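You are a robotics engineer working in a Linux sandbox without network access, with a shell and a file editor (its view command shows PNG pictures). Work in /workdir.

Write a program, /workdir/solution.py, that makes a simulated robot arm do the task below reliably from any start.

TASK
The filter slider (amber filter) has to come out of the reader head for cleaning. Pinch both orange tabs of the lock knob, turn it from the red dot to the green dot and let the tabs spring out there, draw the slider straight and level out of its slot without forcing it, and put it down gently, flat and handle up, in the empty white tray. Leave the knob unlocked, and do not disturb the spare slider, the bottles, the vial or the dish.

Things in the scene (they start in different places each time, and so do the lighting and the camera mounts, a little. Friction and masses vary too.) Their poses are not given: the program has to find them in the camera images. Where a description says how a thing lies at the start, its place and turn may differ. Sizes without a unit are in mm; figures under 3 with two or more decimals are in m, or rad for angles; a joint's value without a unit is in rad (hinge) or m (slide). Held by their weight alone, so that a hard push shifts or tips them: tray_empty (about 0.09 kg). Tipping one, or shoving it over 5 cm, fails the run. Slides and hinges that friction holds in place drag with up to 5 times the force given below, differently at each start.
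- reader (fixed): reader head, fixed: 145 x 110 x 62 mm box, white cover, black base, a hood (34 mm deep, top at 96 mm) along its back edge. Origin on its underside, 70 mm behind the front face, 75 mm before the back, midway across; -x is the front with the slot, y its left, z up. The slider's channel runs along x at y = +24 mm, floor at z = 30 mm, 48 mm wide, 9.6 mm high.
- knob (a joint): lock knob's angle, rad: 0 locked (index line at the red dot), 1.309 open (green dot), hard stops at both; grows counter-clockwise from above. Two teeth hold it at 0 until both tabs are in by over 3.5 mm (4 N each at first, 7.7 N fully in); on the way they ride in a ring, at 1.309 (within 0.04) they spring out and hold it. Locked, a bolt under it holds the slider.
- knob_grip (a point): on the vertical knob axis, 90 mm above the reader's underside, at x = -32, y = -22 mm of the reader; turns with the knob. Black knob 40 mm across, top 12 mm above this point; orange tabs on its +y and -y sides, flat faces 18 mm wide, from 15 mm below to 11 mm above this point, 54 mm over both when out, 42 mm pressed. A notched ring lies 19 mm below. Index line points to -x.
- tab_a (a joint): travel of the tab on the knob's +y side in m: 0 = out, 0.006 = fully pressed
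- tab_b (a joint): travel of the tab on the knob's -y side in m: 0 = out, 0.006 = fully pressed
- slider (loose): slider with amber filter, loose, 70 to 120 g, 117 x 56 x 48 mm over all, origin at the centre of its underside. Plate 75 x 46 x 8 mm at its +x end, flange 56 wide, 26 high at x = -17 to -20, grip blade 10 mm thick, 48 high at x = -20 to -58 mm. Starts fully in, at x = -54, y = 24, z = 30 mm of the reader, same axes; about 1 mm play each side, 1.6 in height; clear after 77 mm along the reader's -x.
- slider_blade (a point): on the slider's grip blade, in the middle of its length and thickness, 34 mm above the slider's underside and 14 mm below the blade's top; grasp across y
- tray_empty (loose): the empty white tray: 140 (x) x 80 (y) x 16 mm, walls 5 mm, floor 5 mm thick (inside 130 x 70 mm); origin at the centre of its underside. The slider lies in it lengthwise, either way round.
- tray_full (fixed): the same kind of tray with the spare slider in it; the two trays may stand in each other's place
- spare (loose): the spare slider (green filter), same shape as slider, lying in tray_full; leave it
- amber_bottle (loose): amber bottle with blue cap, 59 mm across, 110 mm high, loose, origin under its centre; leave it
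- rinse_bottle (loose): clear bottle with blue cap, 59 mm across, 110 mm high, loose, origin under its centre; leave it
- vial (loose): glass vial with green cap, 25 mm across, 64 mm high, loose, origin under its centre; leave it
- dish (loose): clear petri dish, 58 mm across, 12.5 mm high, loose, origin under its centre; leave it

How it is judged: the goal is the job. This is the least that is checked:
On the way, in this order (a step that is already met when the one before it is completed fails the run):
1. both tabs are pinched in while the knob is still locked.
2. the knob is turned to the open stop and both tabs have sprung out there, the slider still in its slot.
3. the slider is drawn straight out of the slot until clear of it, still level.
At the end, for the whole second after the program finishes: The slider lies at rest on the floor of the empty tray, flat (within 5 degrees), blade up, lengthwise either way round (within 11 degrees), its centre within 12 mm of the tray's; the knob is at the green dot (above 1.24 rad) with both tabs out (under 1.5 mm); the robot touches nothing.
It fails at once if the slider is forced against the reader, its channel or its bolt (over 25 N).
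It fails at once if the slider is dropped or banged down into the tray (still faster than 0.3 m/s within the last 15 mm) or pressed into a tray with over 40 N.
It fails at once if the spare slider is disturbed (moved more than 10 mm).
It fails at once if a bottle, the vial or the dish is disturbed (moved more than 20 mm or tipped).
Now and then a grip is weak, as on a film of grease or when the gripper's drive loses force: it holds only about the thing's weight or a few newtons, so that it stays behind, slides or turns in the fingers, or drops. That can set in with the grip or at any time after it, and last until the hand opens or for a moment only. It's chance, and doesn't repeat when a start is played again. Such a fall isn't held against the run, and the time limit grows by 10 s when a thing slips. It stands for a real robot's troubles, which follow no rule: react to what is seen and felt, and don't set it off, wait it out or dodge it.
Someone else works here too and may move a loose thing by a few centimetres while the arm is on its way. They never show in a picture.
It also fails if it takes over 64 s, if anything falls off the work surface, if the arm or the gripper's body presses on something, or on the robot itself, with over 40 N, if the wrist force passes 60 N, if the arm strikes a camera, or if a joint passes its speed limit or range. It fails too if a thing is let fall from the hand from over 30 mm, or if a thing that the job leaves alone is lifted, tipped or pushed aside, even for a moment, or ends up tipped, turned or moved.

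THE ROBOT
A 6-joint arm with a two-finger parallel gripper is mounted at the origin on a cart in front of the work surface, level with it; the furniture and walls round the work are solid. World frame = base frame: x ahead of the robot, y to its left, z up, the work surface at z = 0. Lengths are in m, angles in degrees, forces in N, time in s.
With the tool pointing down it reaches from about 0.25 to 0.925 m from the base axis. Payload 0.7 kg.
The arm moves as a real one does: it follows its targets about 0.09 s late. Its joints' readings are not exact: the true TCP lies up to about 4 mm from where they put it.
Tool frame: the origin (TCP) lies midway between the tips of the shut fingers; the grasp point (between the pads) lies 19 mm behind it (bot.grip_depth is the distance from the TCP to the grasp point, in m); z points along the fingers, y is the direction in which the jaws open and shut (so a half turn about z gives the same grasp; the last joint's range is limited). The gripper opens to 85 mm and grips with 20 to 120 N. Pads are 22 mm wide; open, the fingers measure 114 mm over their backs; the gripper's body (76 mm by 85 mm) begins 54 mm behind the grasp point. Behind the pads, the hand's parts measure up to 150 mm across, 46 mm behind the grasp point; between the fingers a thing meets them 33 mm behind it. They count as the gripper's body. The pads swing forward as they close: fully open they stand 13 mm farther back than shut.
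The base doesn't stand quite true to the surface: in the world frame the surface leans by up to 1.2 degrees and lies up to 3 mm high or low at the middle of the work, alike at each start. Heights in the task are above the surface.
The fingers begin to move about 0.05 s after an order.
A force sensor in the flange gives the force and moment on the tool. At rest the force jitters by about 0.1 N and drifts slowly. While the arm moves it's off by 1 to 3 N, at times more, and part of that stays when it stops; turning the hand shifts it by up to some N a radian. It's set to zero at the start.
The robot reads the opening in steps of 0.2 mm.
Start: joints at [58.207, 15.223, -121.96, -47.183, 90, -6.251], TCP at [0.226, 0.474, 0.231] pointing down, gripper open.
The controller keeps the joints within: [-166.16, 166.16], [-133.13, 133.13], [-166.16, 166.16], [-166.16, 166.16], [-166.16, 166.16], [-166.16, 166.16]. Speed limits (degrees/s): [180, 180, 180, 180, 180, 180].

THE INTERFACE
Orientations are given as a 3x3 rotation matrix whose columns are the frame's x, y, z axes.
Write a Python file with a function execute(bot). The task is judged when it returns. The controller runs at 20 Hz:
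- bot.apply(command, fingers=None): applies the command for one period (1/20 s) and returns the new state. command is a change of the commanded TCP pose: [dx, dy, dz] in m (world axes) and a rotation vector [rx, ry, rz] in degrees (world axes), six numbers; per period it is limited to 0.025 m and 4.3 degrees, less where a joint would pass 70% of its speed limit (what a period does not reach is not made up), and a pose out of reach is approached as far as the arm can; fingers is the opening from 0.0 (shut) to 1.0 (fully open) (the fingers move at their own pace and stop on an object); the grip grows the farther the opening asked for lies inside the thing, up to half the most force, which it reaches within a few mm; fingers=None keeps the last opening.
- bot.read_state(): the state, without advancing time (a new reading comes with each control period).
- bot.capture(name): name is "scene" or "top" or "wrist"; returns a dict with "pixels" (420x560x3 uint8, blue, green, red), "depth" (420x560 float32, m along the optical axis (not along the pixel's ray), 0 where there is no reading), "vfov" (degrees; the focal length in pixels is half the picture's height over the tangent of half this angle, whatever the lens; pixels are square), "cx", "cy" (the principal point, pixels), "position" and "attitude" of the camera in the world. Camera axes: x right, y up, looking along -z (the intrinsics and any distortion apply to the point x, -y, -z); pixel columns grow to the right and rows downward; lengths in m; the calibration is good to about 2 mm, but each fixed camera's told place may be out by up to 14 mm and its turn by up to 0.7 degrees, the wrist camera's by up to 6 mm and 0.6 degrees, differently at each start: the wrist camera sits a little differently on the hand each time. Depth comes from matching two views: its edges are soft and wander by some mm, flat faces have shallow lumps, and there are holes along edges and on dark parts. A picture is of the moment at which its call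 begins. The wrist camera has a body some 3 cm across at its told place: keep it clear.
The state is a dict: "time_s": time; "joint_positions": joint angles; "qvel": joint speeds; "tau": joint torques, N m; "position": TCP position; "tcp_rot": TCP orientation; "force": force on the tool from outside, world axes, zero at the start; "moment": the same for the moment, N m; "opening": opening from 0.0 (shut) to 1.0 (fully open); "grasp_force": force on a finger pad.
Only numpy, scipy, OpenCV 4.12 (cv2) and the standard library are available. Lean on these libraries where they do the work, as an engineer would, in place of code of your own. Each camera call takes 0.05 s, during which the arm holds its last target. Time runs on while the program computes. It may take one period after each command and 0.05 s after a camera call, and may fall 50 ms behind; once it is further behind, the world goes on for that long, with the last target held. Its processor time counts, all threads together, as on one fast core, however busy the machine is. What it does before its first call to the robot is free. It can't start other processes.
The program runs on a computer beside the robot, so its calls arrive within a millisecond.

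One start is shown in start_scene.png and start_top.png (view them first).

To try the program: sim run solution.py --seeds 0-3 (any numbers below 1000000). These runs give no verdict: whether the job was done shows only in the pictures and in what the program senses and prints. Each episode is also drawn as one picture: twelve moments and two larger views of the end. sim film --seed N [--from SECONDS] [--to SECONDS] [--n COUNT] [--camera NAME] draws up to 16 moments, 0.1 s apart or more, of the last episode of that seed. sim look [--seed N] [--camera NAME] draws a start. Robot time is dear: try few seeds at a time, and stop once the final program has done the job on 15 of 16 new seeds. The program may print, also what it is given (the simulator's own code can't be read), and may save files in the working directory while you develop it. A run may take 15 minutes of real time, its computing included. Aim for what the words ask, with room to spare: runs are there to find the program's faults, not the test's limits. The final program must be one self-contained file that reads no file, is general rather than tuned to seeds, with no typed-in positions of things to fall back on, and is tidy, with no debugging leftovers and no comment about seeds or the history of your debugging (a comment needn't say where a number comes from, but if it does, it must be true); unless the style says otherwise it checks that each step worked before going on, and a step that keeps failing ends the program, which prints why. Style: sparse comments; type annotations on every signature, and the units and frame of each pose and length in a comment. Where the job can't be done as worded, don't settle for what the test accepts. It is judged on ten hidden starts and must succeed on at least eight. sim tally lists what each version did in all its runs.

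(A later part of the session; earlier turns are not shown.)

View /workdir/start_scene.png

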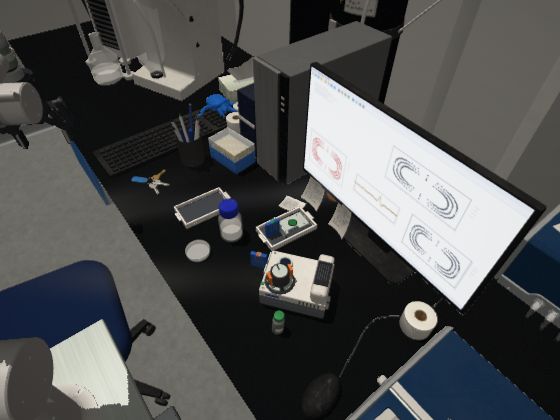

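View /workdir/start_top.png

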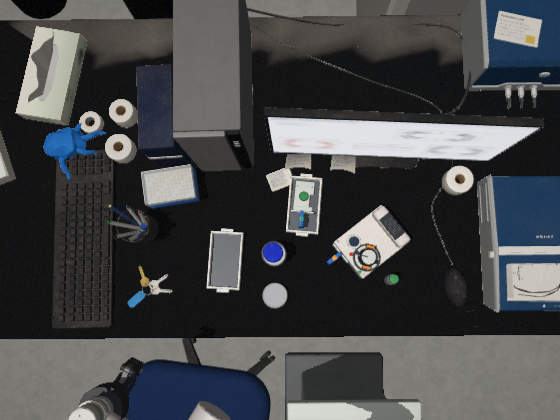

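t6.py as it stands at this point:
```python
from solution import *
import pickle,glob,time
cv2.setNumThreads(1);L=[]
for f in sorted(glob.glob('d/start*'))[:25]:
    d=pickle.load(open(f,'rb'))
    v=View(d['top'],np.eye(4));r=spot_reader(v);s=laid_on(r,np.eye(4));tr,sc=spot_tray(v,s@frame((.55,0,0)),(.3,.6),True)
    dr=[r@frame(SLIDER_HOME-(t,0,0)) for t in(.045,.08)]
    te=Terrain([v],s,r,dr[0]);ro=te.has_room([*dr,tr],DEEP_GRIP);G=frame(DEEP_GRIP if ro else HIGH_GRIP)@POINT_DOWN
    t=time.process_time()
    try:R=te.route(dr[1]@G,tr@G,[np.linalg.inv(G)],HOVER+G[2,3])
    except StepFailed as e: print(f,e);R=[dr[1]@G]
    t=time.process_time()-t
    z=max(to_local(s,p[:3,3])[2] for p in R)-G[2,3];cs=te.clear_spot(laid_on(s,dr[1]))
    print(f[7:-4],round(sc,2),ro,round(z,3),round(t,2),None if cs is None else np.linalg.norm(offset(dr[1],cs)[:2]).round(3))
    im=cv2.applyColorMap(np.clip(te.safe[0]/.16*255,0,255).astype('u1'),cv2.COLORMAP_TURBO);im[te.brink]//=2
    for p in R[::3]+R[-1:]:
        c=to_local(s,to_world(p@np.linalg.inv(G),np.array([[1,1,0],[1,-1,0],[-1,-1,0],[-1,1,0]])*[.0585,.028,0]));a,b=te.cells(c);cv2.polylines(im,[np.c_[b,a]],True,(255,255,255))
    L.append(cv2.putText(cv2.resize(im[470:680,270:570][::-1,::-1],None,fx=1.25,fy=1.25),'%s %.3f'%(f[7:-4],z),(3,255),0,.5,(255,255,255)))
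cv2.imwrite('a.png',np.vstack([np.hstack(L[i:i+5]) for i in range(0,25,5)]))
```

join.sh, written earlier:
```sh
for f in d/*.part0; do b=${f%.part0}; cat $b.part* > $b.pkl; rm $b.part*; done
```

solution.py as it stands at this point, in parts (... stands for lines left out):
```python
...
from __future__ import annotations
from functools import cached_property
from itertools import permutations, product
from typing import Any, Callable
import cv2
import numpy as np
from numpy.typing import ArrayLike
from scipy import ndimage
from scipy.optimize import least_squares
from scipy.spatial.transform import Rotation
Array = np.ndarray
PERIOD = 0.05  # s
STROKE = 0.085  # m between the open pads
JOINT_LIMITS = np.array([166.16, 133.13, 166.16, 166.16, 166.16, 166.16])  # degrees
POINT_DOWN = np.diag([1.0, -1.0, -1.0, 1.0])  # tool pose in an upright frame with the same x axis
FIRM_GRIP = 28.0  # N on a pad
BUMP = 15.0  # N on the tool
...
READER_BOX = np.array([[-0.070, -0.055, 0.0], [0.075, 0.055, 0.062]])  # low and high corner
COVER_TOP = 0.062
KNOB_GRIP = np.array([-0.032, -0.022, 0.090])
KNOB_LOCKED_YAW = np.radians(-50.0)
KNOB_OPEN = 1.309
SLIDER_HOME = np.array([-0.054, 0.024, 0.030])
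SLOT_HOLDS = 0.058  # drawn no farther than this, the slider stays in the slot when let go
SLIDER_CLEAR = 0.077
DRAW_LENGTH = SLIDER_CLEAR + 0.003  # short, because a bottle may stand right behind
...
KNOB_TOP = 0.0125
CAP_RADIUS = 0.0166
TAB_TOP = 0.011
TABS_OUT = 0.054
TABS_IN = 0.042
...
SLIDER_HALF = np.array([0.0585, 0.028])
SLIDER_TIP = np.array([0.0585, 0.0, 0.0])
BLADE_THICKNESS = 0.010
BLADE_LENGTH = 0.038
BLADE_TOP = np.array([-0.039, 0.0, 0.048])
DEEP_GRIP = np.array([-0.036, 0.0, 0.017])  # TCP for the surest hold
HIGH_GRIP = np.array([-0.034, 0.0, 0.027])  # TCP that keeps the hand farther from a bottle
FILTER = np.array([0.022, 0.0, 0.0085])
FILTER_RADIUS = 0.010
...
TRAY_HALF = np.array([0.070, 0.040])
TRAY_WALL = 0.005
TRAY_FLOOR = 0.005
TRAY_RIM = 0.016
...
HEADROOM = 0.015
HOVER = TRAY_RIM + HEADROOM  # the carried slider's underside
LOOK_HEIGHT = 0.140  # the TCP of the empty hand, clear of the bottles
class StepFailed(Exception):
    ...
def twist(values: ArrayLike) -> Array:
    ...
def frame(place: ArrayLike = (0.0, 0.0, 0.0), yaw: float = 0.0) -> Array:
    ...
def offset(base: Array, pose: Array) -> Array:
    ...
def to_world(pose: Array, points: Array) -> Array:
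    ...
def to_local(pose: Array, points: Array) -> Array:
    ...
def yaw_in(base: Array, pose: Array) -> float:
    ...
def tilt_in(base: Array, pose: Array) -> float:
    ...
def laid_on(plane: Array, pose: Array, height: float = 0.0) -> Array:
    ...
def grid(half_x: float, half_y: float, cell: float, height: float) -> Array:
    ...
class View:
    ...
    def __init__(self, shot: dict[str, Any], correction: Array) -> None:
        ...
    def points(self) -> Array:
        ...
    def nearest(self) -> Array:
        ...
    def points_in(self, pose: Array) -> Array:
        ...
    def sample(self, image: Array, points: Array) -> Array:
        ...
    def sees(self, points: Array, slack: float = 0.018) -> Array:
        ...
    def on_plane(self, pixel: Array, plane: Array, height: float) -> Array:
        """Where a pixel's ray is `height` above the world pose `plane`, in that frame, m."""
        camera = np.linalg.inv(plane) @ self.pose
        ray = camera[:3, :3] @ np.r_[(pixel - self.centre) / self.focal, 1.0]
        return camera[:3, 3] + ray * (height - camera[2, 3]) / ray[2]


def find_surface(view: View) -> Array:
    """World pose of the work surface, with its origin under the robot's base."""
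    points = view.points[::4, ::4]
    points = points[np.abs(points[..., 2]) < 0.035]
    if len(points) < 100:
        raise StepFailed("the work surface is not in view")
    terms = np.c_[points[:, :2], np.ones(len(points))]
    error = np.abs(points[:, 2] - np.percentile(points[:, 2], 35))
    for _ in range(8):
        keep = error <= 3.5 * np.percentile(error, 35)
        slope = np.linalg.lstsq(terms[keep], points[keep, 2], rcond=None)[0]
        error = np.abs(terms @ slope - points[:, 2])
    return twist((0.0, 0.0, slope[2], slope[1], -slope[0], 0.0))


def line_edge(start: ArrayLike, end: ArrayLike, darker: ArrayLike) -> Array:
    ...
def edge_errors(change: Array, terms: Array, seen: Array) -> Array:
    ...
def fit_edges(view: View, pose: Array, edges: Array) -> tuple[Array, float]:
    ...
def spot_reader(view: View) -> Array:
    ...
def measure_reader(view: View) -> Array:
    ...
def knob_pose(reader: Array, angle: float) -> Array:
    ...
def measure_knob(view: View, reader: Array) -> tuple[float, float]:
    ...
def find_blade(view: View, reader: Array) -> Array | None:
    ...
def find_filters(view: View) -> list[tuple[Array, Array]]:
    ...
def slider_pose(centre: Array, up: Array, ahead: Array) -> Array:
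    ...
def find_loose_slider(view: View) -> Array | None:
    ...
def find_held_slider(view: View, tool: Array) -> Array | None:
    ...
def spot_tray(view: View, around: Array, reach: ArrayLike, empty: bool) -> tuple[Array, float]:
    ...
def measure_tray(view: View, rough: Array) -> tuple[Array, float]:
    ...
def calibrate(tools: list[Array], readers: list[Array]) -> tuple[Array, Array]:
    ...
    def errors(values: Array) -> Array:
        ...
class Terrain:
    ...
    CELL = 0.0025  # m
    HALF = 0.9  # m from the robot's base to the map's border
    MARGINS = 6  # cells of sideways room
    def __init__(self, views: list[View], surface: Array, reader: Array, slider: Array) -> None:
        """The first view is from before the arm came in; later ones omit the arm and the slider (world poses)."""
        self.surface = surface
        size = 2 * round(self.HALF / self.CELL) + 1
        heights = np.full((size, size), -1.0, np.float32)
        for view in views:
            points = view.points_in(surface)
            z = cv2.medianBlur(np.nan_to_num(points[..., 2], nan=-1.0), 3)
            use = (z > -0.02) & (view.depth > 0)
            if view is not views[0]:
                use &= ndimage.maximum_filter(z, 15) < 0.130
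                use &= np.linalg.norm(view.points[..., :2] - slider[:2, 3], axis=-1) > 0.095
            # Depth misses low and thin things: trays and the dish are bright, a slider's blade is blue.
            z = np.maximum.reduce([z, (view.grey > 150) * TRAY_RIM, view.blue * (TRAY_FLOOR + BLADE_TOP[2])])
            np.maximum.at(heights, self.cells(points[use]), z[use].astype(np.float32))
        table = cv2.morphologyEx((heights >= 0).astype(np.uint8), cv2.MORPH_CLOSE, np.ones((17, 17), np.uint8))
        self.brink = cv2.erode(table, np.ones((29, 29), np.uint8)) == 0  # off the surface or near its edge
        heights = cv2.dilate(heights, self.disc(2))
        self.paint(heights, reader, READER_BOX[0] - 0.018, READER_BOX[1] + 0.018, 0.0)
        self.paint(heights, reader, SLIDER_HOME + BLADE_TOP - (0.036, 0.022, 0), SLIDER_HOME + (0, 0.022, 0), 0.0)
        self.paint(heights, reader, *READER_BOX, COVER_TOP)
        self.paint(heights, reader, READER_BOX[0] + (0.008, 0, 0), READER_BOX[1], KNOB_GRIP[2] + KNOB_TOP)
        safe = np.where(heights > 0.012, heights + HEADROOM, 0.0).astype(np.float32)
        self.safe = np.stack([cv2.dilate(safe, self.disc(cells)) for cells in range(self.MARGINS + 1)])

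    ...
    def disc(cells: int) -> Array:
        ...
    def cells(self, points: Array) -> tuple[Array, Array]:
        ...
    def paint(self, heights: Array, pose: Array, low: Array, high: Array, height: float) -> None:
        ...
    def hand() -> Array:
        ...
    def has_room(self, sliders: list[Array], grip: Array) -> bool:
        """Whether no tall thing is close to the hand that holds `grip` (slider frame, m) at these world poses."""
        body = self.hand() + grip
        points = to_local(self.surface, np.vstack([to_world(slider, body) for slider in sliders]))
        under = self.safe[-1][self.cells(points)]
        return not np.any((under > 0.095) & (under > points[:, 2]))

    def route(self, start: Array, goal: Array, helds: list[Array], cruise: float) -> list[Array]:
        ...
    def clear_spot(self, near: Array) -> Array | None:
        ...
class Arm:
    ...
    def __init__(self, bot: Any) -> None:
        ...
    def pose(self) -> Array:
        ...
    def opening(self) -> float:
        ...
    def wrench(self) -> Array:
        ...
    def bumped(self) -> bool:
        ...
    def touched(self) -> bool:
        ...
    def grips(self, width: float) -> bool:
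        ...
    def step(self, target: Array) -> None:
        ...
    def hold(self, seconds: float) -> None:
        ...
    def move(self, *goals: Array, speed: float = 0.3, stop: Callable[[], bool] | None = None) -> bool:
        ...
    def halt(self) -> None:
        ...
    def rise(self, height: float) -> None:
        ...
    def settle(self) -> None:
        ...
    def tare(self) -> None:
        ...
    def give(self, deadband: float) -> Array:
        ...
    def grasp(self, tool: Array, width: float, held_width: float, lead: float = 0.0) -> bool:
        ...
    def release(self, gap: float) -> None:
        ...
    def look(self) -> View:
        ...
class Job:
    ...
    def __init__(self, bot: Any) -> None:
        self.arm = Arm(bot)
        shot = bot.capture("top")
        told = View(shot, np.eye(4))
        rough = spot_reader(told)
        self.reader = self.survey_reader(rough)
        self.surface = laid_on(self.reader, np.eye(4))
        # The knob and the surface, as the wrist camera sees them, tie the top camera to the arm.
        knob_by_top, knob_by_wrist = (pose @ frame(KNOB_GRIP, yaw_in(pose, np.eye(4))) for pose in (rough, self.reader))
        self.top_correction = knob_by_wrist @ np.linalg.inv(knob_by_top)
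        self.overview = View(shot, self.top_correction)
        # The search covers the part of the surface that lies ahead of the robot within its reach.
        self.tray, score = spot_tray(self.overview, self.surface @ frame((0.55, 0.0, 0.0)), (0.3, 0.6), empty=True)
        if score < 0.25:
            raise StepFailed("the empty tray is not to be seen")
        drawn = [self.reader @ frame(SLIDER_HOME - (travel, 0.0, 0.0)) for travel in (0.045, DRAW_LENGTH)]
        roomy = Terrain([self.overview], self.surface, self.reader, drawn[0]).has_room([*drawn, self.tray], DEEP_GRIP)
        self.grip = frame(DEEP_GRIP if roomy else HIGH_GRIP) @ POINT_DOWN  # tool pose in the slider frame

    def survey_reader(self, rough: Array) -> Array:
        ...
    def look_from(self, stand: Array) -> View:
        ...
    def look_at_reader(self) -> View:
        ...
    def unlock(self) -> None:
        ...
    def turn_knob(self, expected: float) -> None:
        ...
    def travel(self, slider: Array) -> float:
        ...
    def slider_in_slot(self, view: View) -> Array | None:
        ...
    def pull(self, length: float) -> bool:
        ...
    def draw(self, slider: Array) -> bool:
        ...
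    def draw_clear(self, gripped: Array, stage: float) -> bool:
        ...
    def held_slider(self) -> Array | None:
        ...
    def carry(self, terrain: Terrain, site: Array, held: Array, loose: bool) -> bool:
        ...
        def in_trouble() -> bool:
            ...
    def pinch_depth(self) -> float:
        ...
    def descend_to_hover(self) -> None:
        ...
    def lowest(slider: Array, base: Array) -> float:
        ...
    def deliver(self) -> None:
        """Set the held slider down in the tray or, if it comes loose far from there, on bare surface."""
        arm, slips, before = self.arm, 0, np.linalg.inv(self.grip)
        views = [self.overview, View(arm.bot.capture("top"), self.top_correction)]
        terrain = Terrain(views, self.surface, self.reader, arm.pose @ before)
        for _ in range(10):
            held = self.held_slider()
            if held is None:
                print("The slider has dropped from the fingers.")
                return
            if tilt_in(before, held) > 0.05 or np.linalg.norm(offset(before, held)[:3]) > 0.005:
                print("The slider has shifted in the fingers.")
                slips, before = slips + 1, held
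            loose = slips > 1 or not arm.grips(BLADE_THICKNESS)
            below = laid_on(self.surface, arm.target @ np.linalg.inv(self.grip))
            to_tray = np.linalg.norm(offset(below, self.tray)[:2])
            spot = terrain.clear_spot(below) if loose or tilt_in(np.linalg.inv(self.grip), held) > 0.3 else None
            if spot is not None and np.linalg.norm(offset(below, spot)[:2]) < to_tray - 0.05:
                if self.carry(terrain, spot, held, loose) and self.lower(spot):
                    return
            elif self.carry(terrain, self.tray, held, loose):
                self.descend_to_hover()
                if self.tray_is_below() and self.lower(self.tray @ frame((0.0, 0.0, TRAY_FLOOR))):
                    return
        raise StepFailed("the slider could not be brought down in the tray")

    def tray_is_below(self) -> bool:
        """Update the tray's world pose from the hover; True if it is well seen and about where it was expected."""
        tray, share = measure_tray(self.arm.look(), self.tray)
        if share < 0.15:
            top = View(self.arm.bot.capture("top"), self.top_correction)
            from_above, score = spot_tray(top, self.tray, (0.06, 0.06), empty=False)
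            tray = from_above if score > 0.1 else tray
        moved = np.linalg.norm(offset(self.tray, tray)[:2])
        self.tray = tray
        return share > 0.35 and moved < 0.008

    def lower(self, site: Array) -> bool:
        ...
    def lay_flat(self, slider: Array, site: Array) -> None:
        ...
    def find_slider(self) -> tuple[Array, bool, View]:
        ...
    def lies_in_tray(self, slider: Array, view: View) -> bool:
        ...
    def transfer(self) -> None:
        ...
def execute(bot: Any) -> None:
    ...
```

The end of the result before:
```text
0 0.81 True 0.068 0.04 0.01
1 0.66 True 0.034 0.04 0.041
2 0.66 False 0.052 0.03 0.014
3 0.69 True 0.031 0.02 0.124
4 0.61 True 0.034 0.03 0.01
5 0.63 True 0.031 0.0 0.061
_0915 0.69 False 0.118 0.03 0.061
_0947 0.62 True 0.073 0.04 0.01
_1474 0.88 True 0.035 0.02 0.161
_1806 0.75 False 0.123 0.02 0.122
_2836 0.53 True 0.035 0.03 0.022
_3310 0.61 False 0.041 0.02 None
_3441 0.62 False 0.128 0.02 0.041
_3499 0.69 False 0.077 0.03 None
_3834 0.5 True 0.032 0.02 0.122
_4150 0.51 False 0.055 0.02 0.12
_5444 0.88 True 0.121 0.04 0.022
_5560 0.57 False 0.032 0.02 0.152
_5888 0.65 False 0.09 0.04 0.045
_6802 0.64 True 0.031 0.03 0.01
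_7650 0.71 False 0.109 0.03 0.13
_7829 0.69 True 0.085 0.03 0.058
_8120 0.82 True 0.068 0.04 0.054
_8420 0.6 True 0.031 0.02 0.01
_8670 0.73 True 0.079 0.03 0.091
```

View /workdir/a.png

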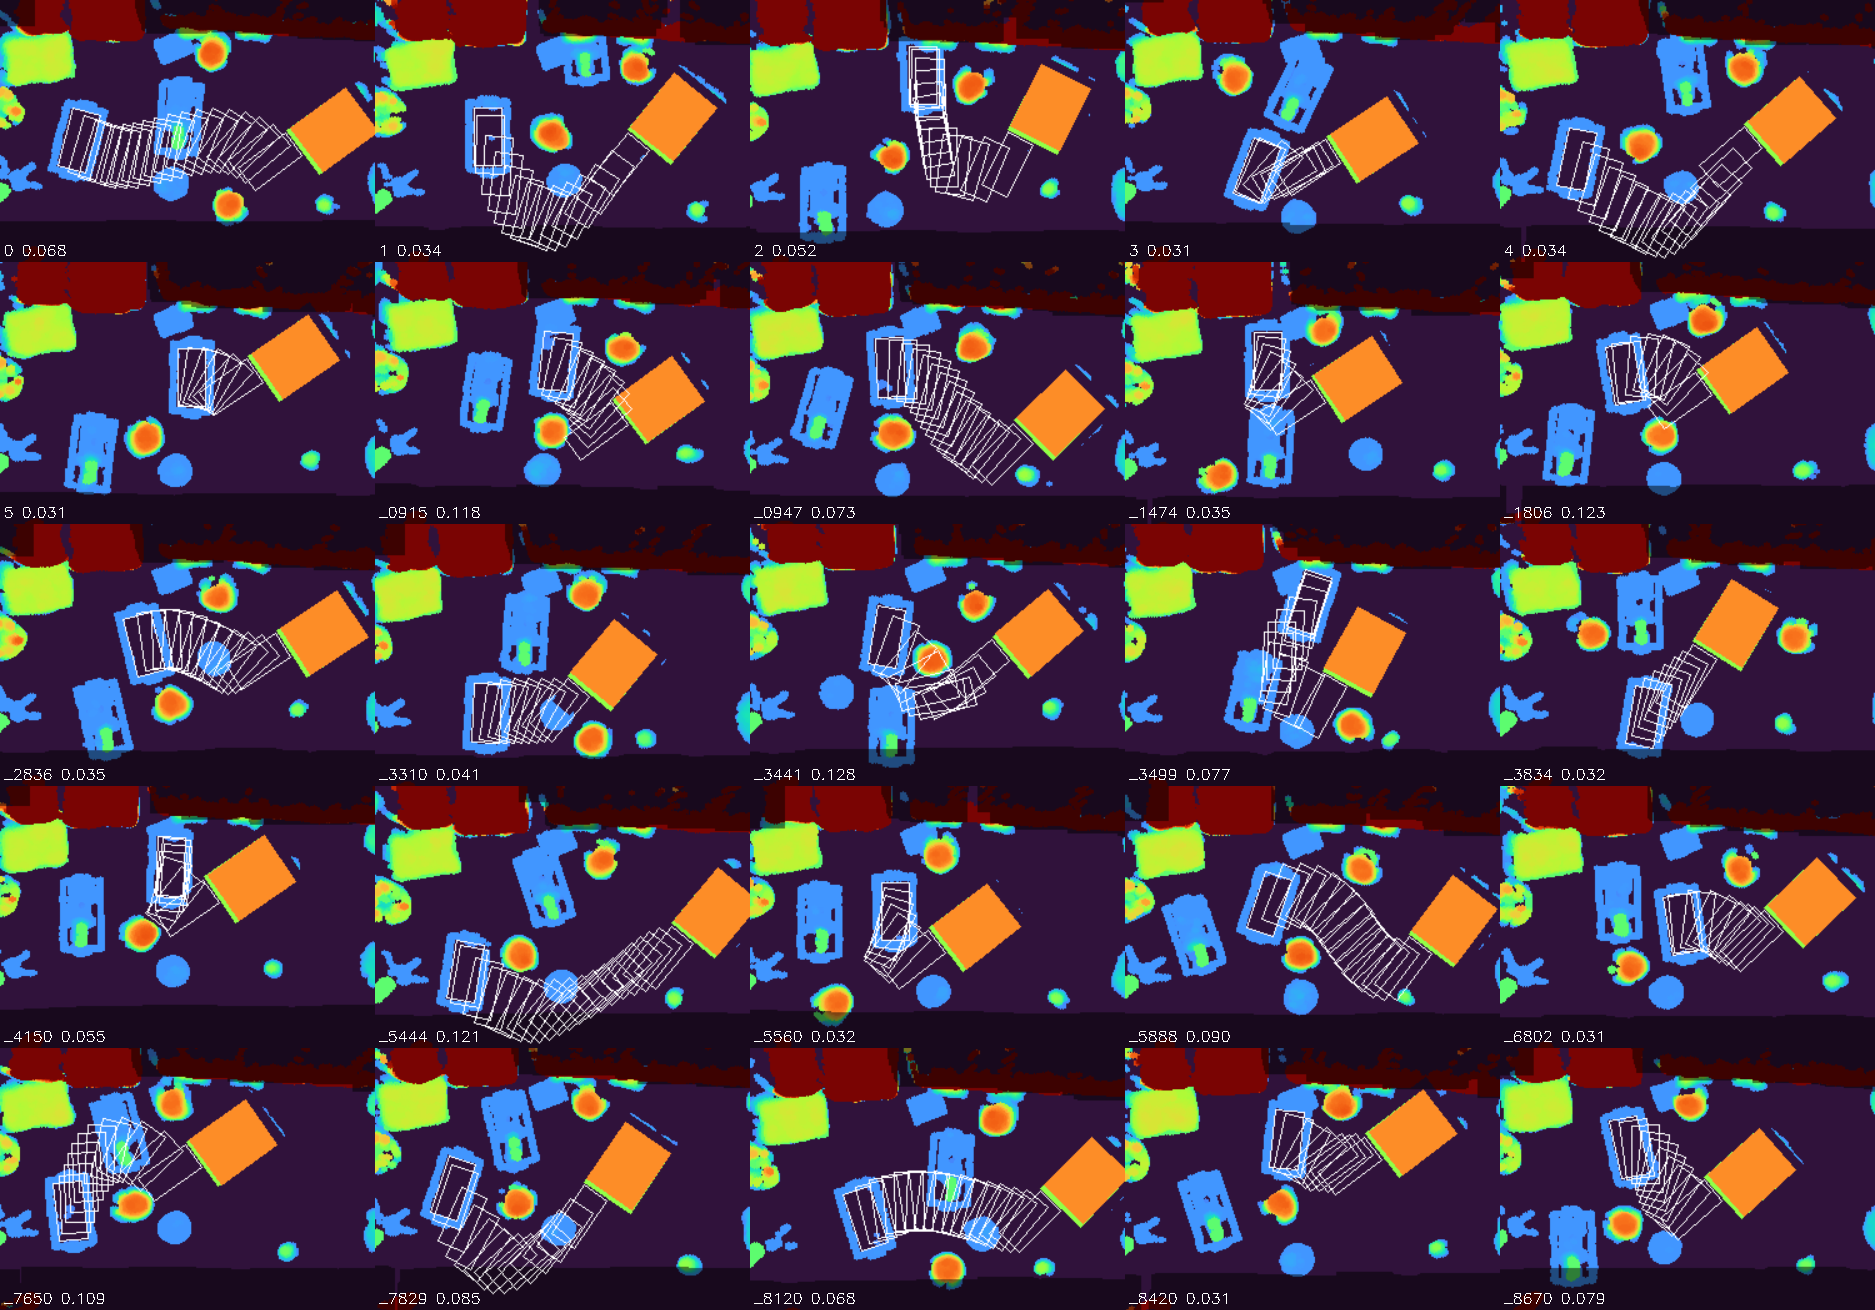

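```bash
cd /workdir; python3 - <<'E'
s=open('solution.py').read()
def rep(a,b):
    global s
    assert s.count(a)==1,(s.count(a),a); s=s.replace(a,b)
rep("under > 0.095","under > 0.070")
rep('''def find_surface(''','''def top_view(shot: dict[str, Any], correction: Array) -> View:
    """View with each depth hole given the nearest depth around it, so that no thing looks smaller than it is."""
    view = View(shot, correction)
    view.depth = np.where(view.depth > 0, view.depth, view.nearest)
    return view


def find_surface(''')
rep("self.overview = View(shot","self.overview = top_view(shot")
rep('View(arm.bot.capture("top")','top_view(arm.bot.capture("top")')
rep('top = View(self.arm','top = top_view(self.arm')
rep("use = (z > -0.02) & (view.depth > 0)","use = (z > -0.02) & (points[..., 2] > -0.02)")
rep("np.nan_to_num(points[..., 2], nan=-1.0)","points[..., 2].copy()")
open('solution.py','w').write(s)
E
python3 t6.py | awk '{printf "%s:%s:%s:%s ",$1,$2,$3,$4}'; cat solution.py dbg.py h.py > dev.py; sim run dev.py --seeds 3,14,19,21,22,23 | grep -v "calibrate\|drawn"; sh join.sh
```

```text
0:0.81:True:0.068 1:0.66:True:0.034 2:0.66:False:0.052 3:0.69:True:0.031 4:0.61:True:0.034 5:0.63:True:0.031 _0915:0.69:False:0.118 _0947:0.62:False:0.049 _1474:0.88:True:0.035 _1806:0.75:False:0.123 _2836:0.53:True:0.035 _3310:0.61:False:0.041 _3441:0.62:False:0.128 _3499:0.69:False:0.077 _3834:0.5:True:0.032 _4150:0.51:False:0.055 _5444:0.88:False:0.121 _5560:0.57:False:0.032 _5888:0.65:False:0.09 _6802:0.64:True:0.031 _7650:0.71:False:0.109 _7829:0.69:True:0.092 _8120:0.82:True:0.068 _8420:0.6:True:0.031 _8670:0.73:True:0.08 seed 3: ran (33.9 s, 0.45 s of it while the program computed)
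  peaks (forces smoothed over 0.04 s; joint_speed as a share of its limit): {'wrist_N': 15.83, 'joint_speed': 0.53}; upsets: ['tray_empty was moved 25 mm at 1.0 s']
  printed:
       measure_knob [1.2566 0.054 ]
       measure_tray (array([-0.013 ,  0.0197, -0.0005, -0.0011,  0.001 ,  0.0243]), 0.42)
       measure_tray (array([-0.0004,  0.0007, -0.    ,  0.    , -0.0004, -0.008 ]), 0.47)
       measure_tray (array([ 0.0011,  0.0003, -0.0002, -0.0003, -0.0001,  0.0033]), 0.69)
       final [-0.0004  0.      0.0044  0.0002  0.0007  0.0022]
    Done: the knob is latched open and the slider lies in the tray.
    log 2034
seed 14: ran (32.21 s, 0.56 s of it while the program computed)
  peaks (forces smoothed over 0.04 s; joint_speed as a share of its limit): {'wrist_N': 20.75, 'joint_speed': 0.42}
  printed:
       measure_knob [1.2741 0.054 ]
       measure_tray (array([ 0.001 ,  0.0009,  0.0002, -0.0003, -0.0004,  0.0156]), 0.69)
       measure_tray (array([-0.0002,  0.0001, -0.0003, -0.0001,  0.0002, -0.0021]), 0.82)
       final [ 0.0009 -0.0003  0.0045 -0.0029  0.0018  0.01  ]
    Done: the knob is latched open and the slider lies in the tray.
    log 3499
seed 19: ran (31.74 s, 0.44 s of it while the program computed)
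  peaks (forces smoothed over 0.04 s; joint_speed as a share of its limit): {'wrist_N': 23.03, 'joint_speed': 0.41}
  printed:
       measure_knob [1.3177 0.0536]
       measure_tray (array([-0.0051, -0.0004,  0.0004, -0.0004,  0.0004,  0.0069]), 0.59)
       measure_tray (array([ 0.0072, -0.0001, -0.0005, -0.    , -0.0001,  0.    ]), 0.78)
       final [-0.0066  0.0002  0.0045 -0.008   0.0025  0.0101]
    Done: the knob is latched open and the slider lies in the tray.
    log 4150
seed 21: ran (32.73 s, 0.58 s of it while the program computed)
  peaks (forces smoothed over 0.04 s; joint_speed as a share of its limit): {'wrist_N': 15.35, 'joint_speed': 0.4}
  printed:
       measure_knob [1.2828 0.054 ]
       measure_tray (array([-0.0026, -0.0004, -0.0001, -0.0008,  0.0001,  0.0266]), 0.65)
       measure_tray (array([ 0.0014,  0.0004, -0.0003, -0.0001,  0.    , -0.0002]), 0.81)
       final [-0.0008 -0.0002  0.0044 -0.0034  0.0017  0.0161]
    Done: the knob is latched open and the slider lies in the tray.
    log 7650
seed 22: ran (33.53 s, 0.48 s of it while the program computed)
  peaks (forces smoothed over 0.04 s; joint_speed as a share of its limit): {'wrist_N': 16.62, 'joint_speed': 0.43}
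  printed:
       measure_knob [1.2741 0.054 ]
       measure_tray (array([-0.0034,  0.0009, -0.0001, -0.001 ,  0.0008,  0.0147]), 0.57)
       measure_tray (array([ 0.0001,  0.0007, -0.0004, -0.0002, -0.0003,  0.0049]), 0.65)
       final [ 0.0004 -0.      0.0044  0.0011 -0.0003  0.0096]
    Done: the knob is latched open and the slider lies in the tray.
    log 5888
seed 23: ran (41.3 s, 0.6 s of it while the program computed)
  peaks (forces smoothed over 0.04 s; joint_speed as a share of its limit): {'wrist_N': 17.45, 'joint_speed': 0.41}; upsets: ['tray_empty was moved 27 mm at 1.5 s']
  printed:
       measure_knob [1.309  0.0542]
    The fingers have no firm hold.
    The fingers have no firm hold.
       measure_tray (array([ 0.0197,  0.0202, -0.0002, -0.001 ,  0.0004,  0.0085]), 0.53)
       measure_tray (array([-0.0067,  0.0002, -0.    ,  0.0002,  0.    , -0.0101]), 0.48)
       measure_tray (array([ 0.0064,  0.0009, -0.0001, -0.0002, -0.0001,  0.0073]), 0.6)
       final [-0.0056 -0.0006  0.0044 -0.0028 -0.0012 -0.0058]
    Done: the knob is latched open and the slider lies in the tray.
    log 0915
6 run
```

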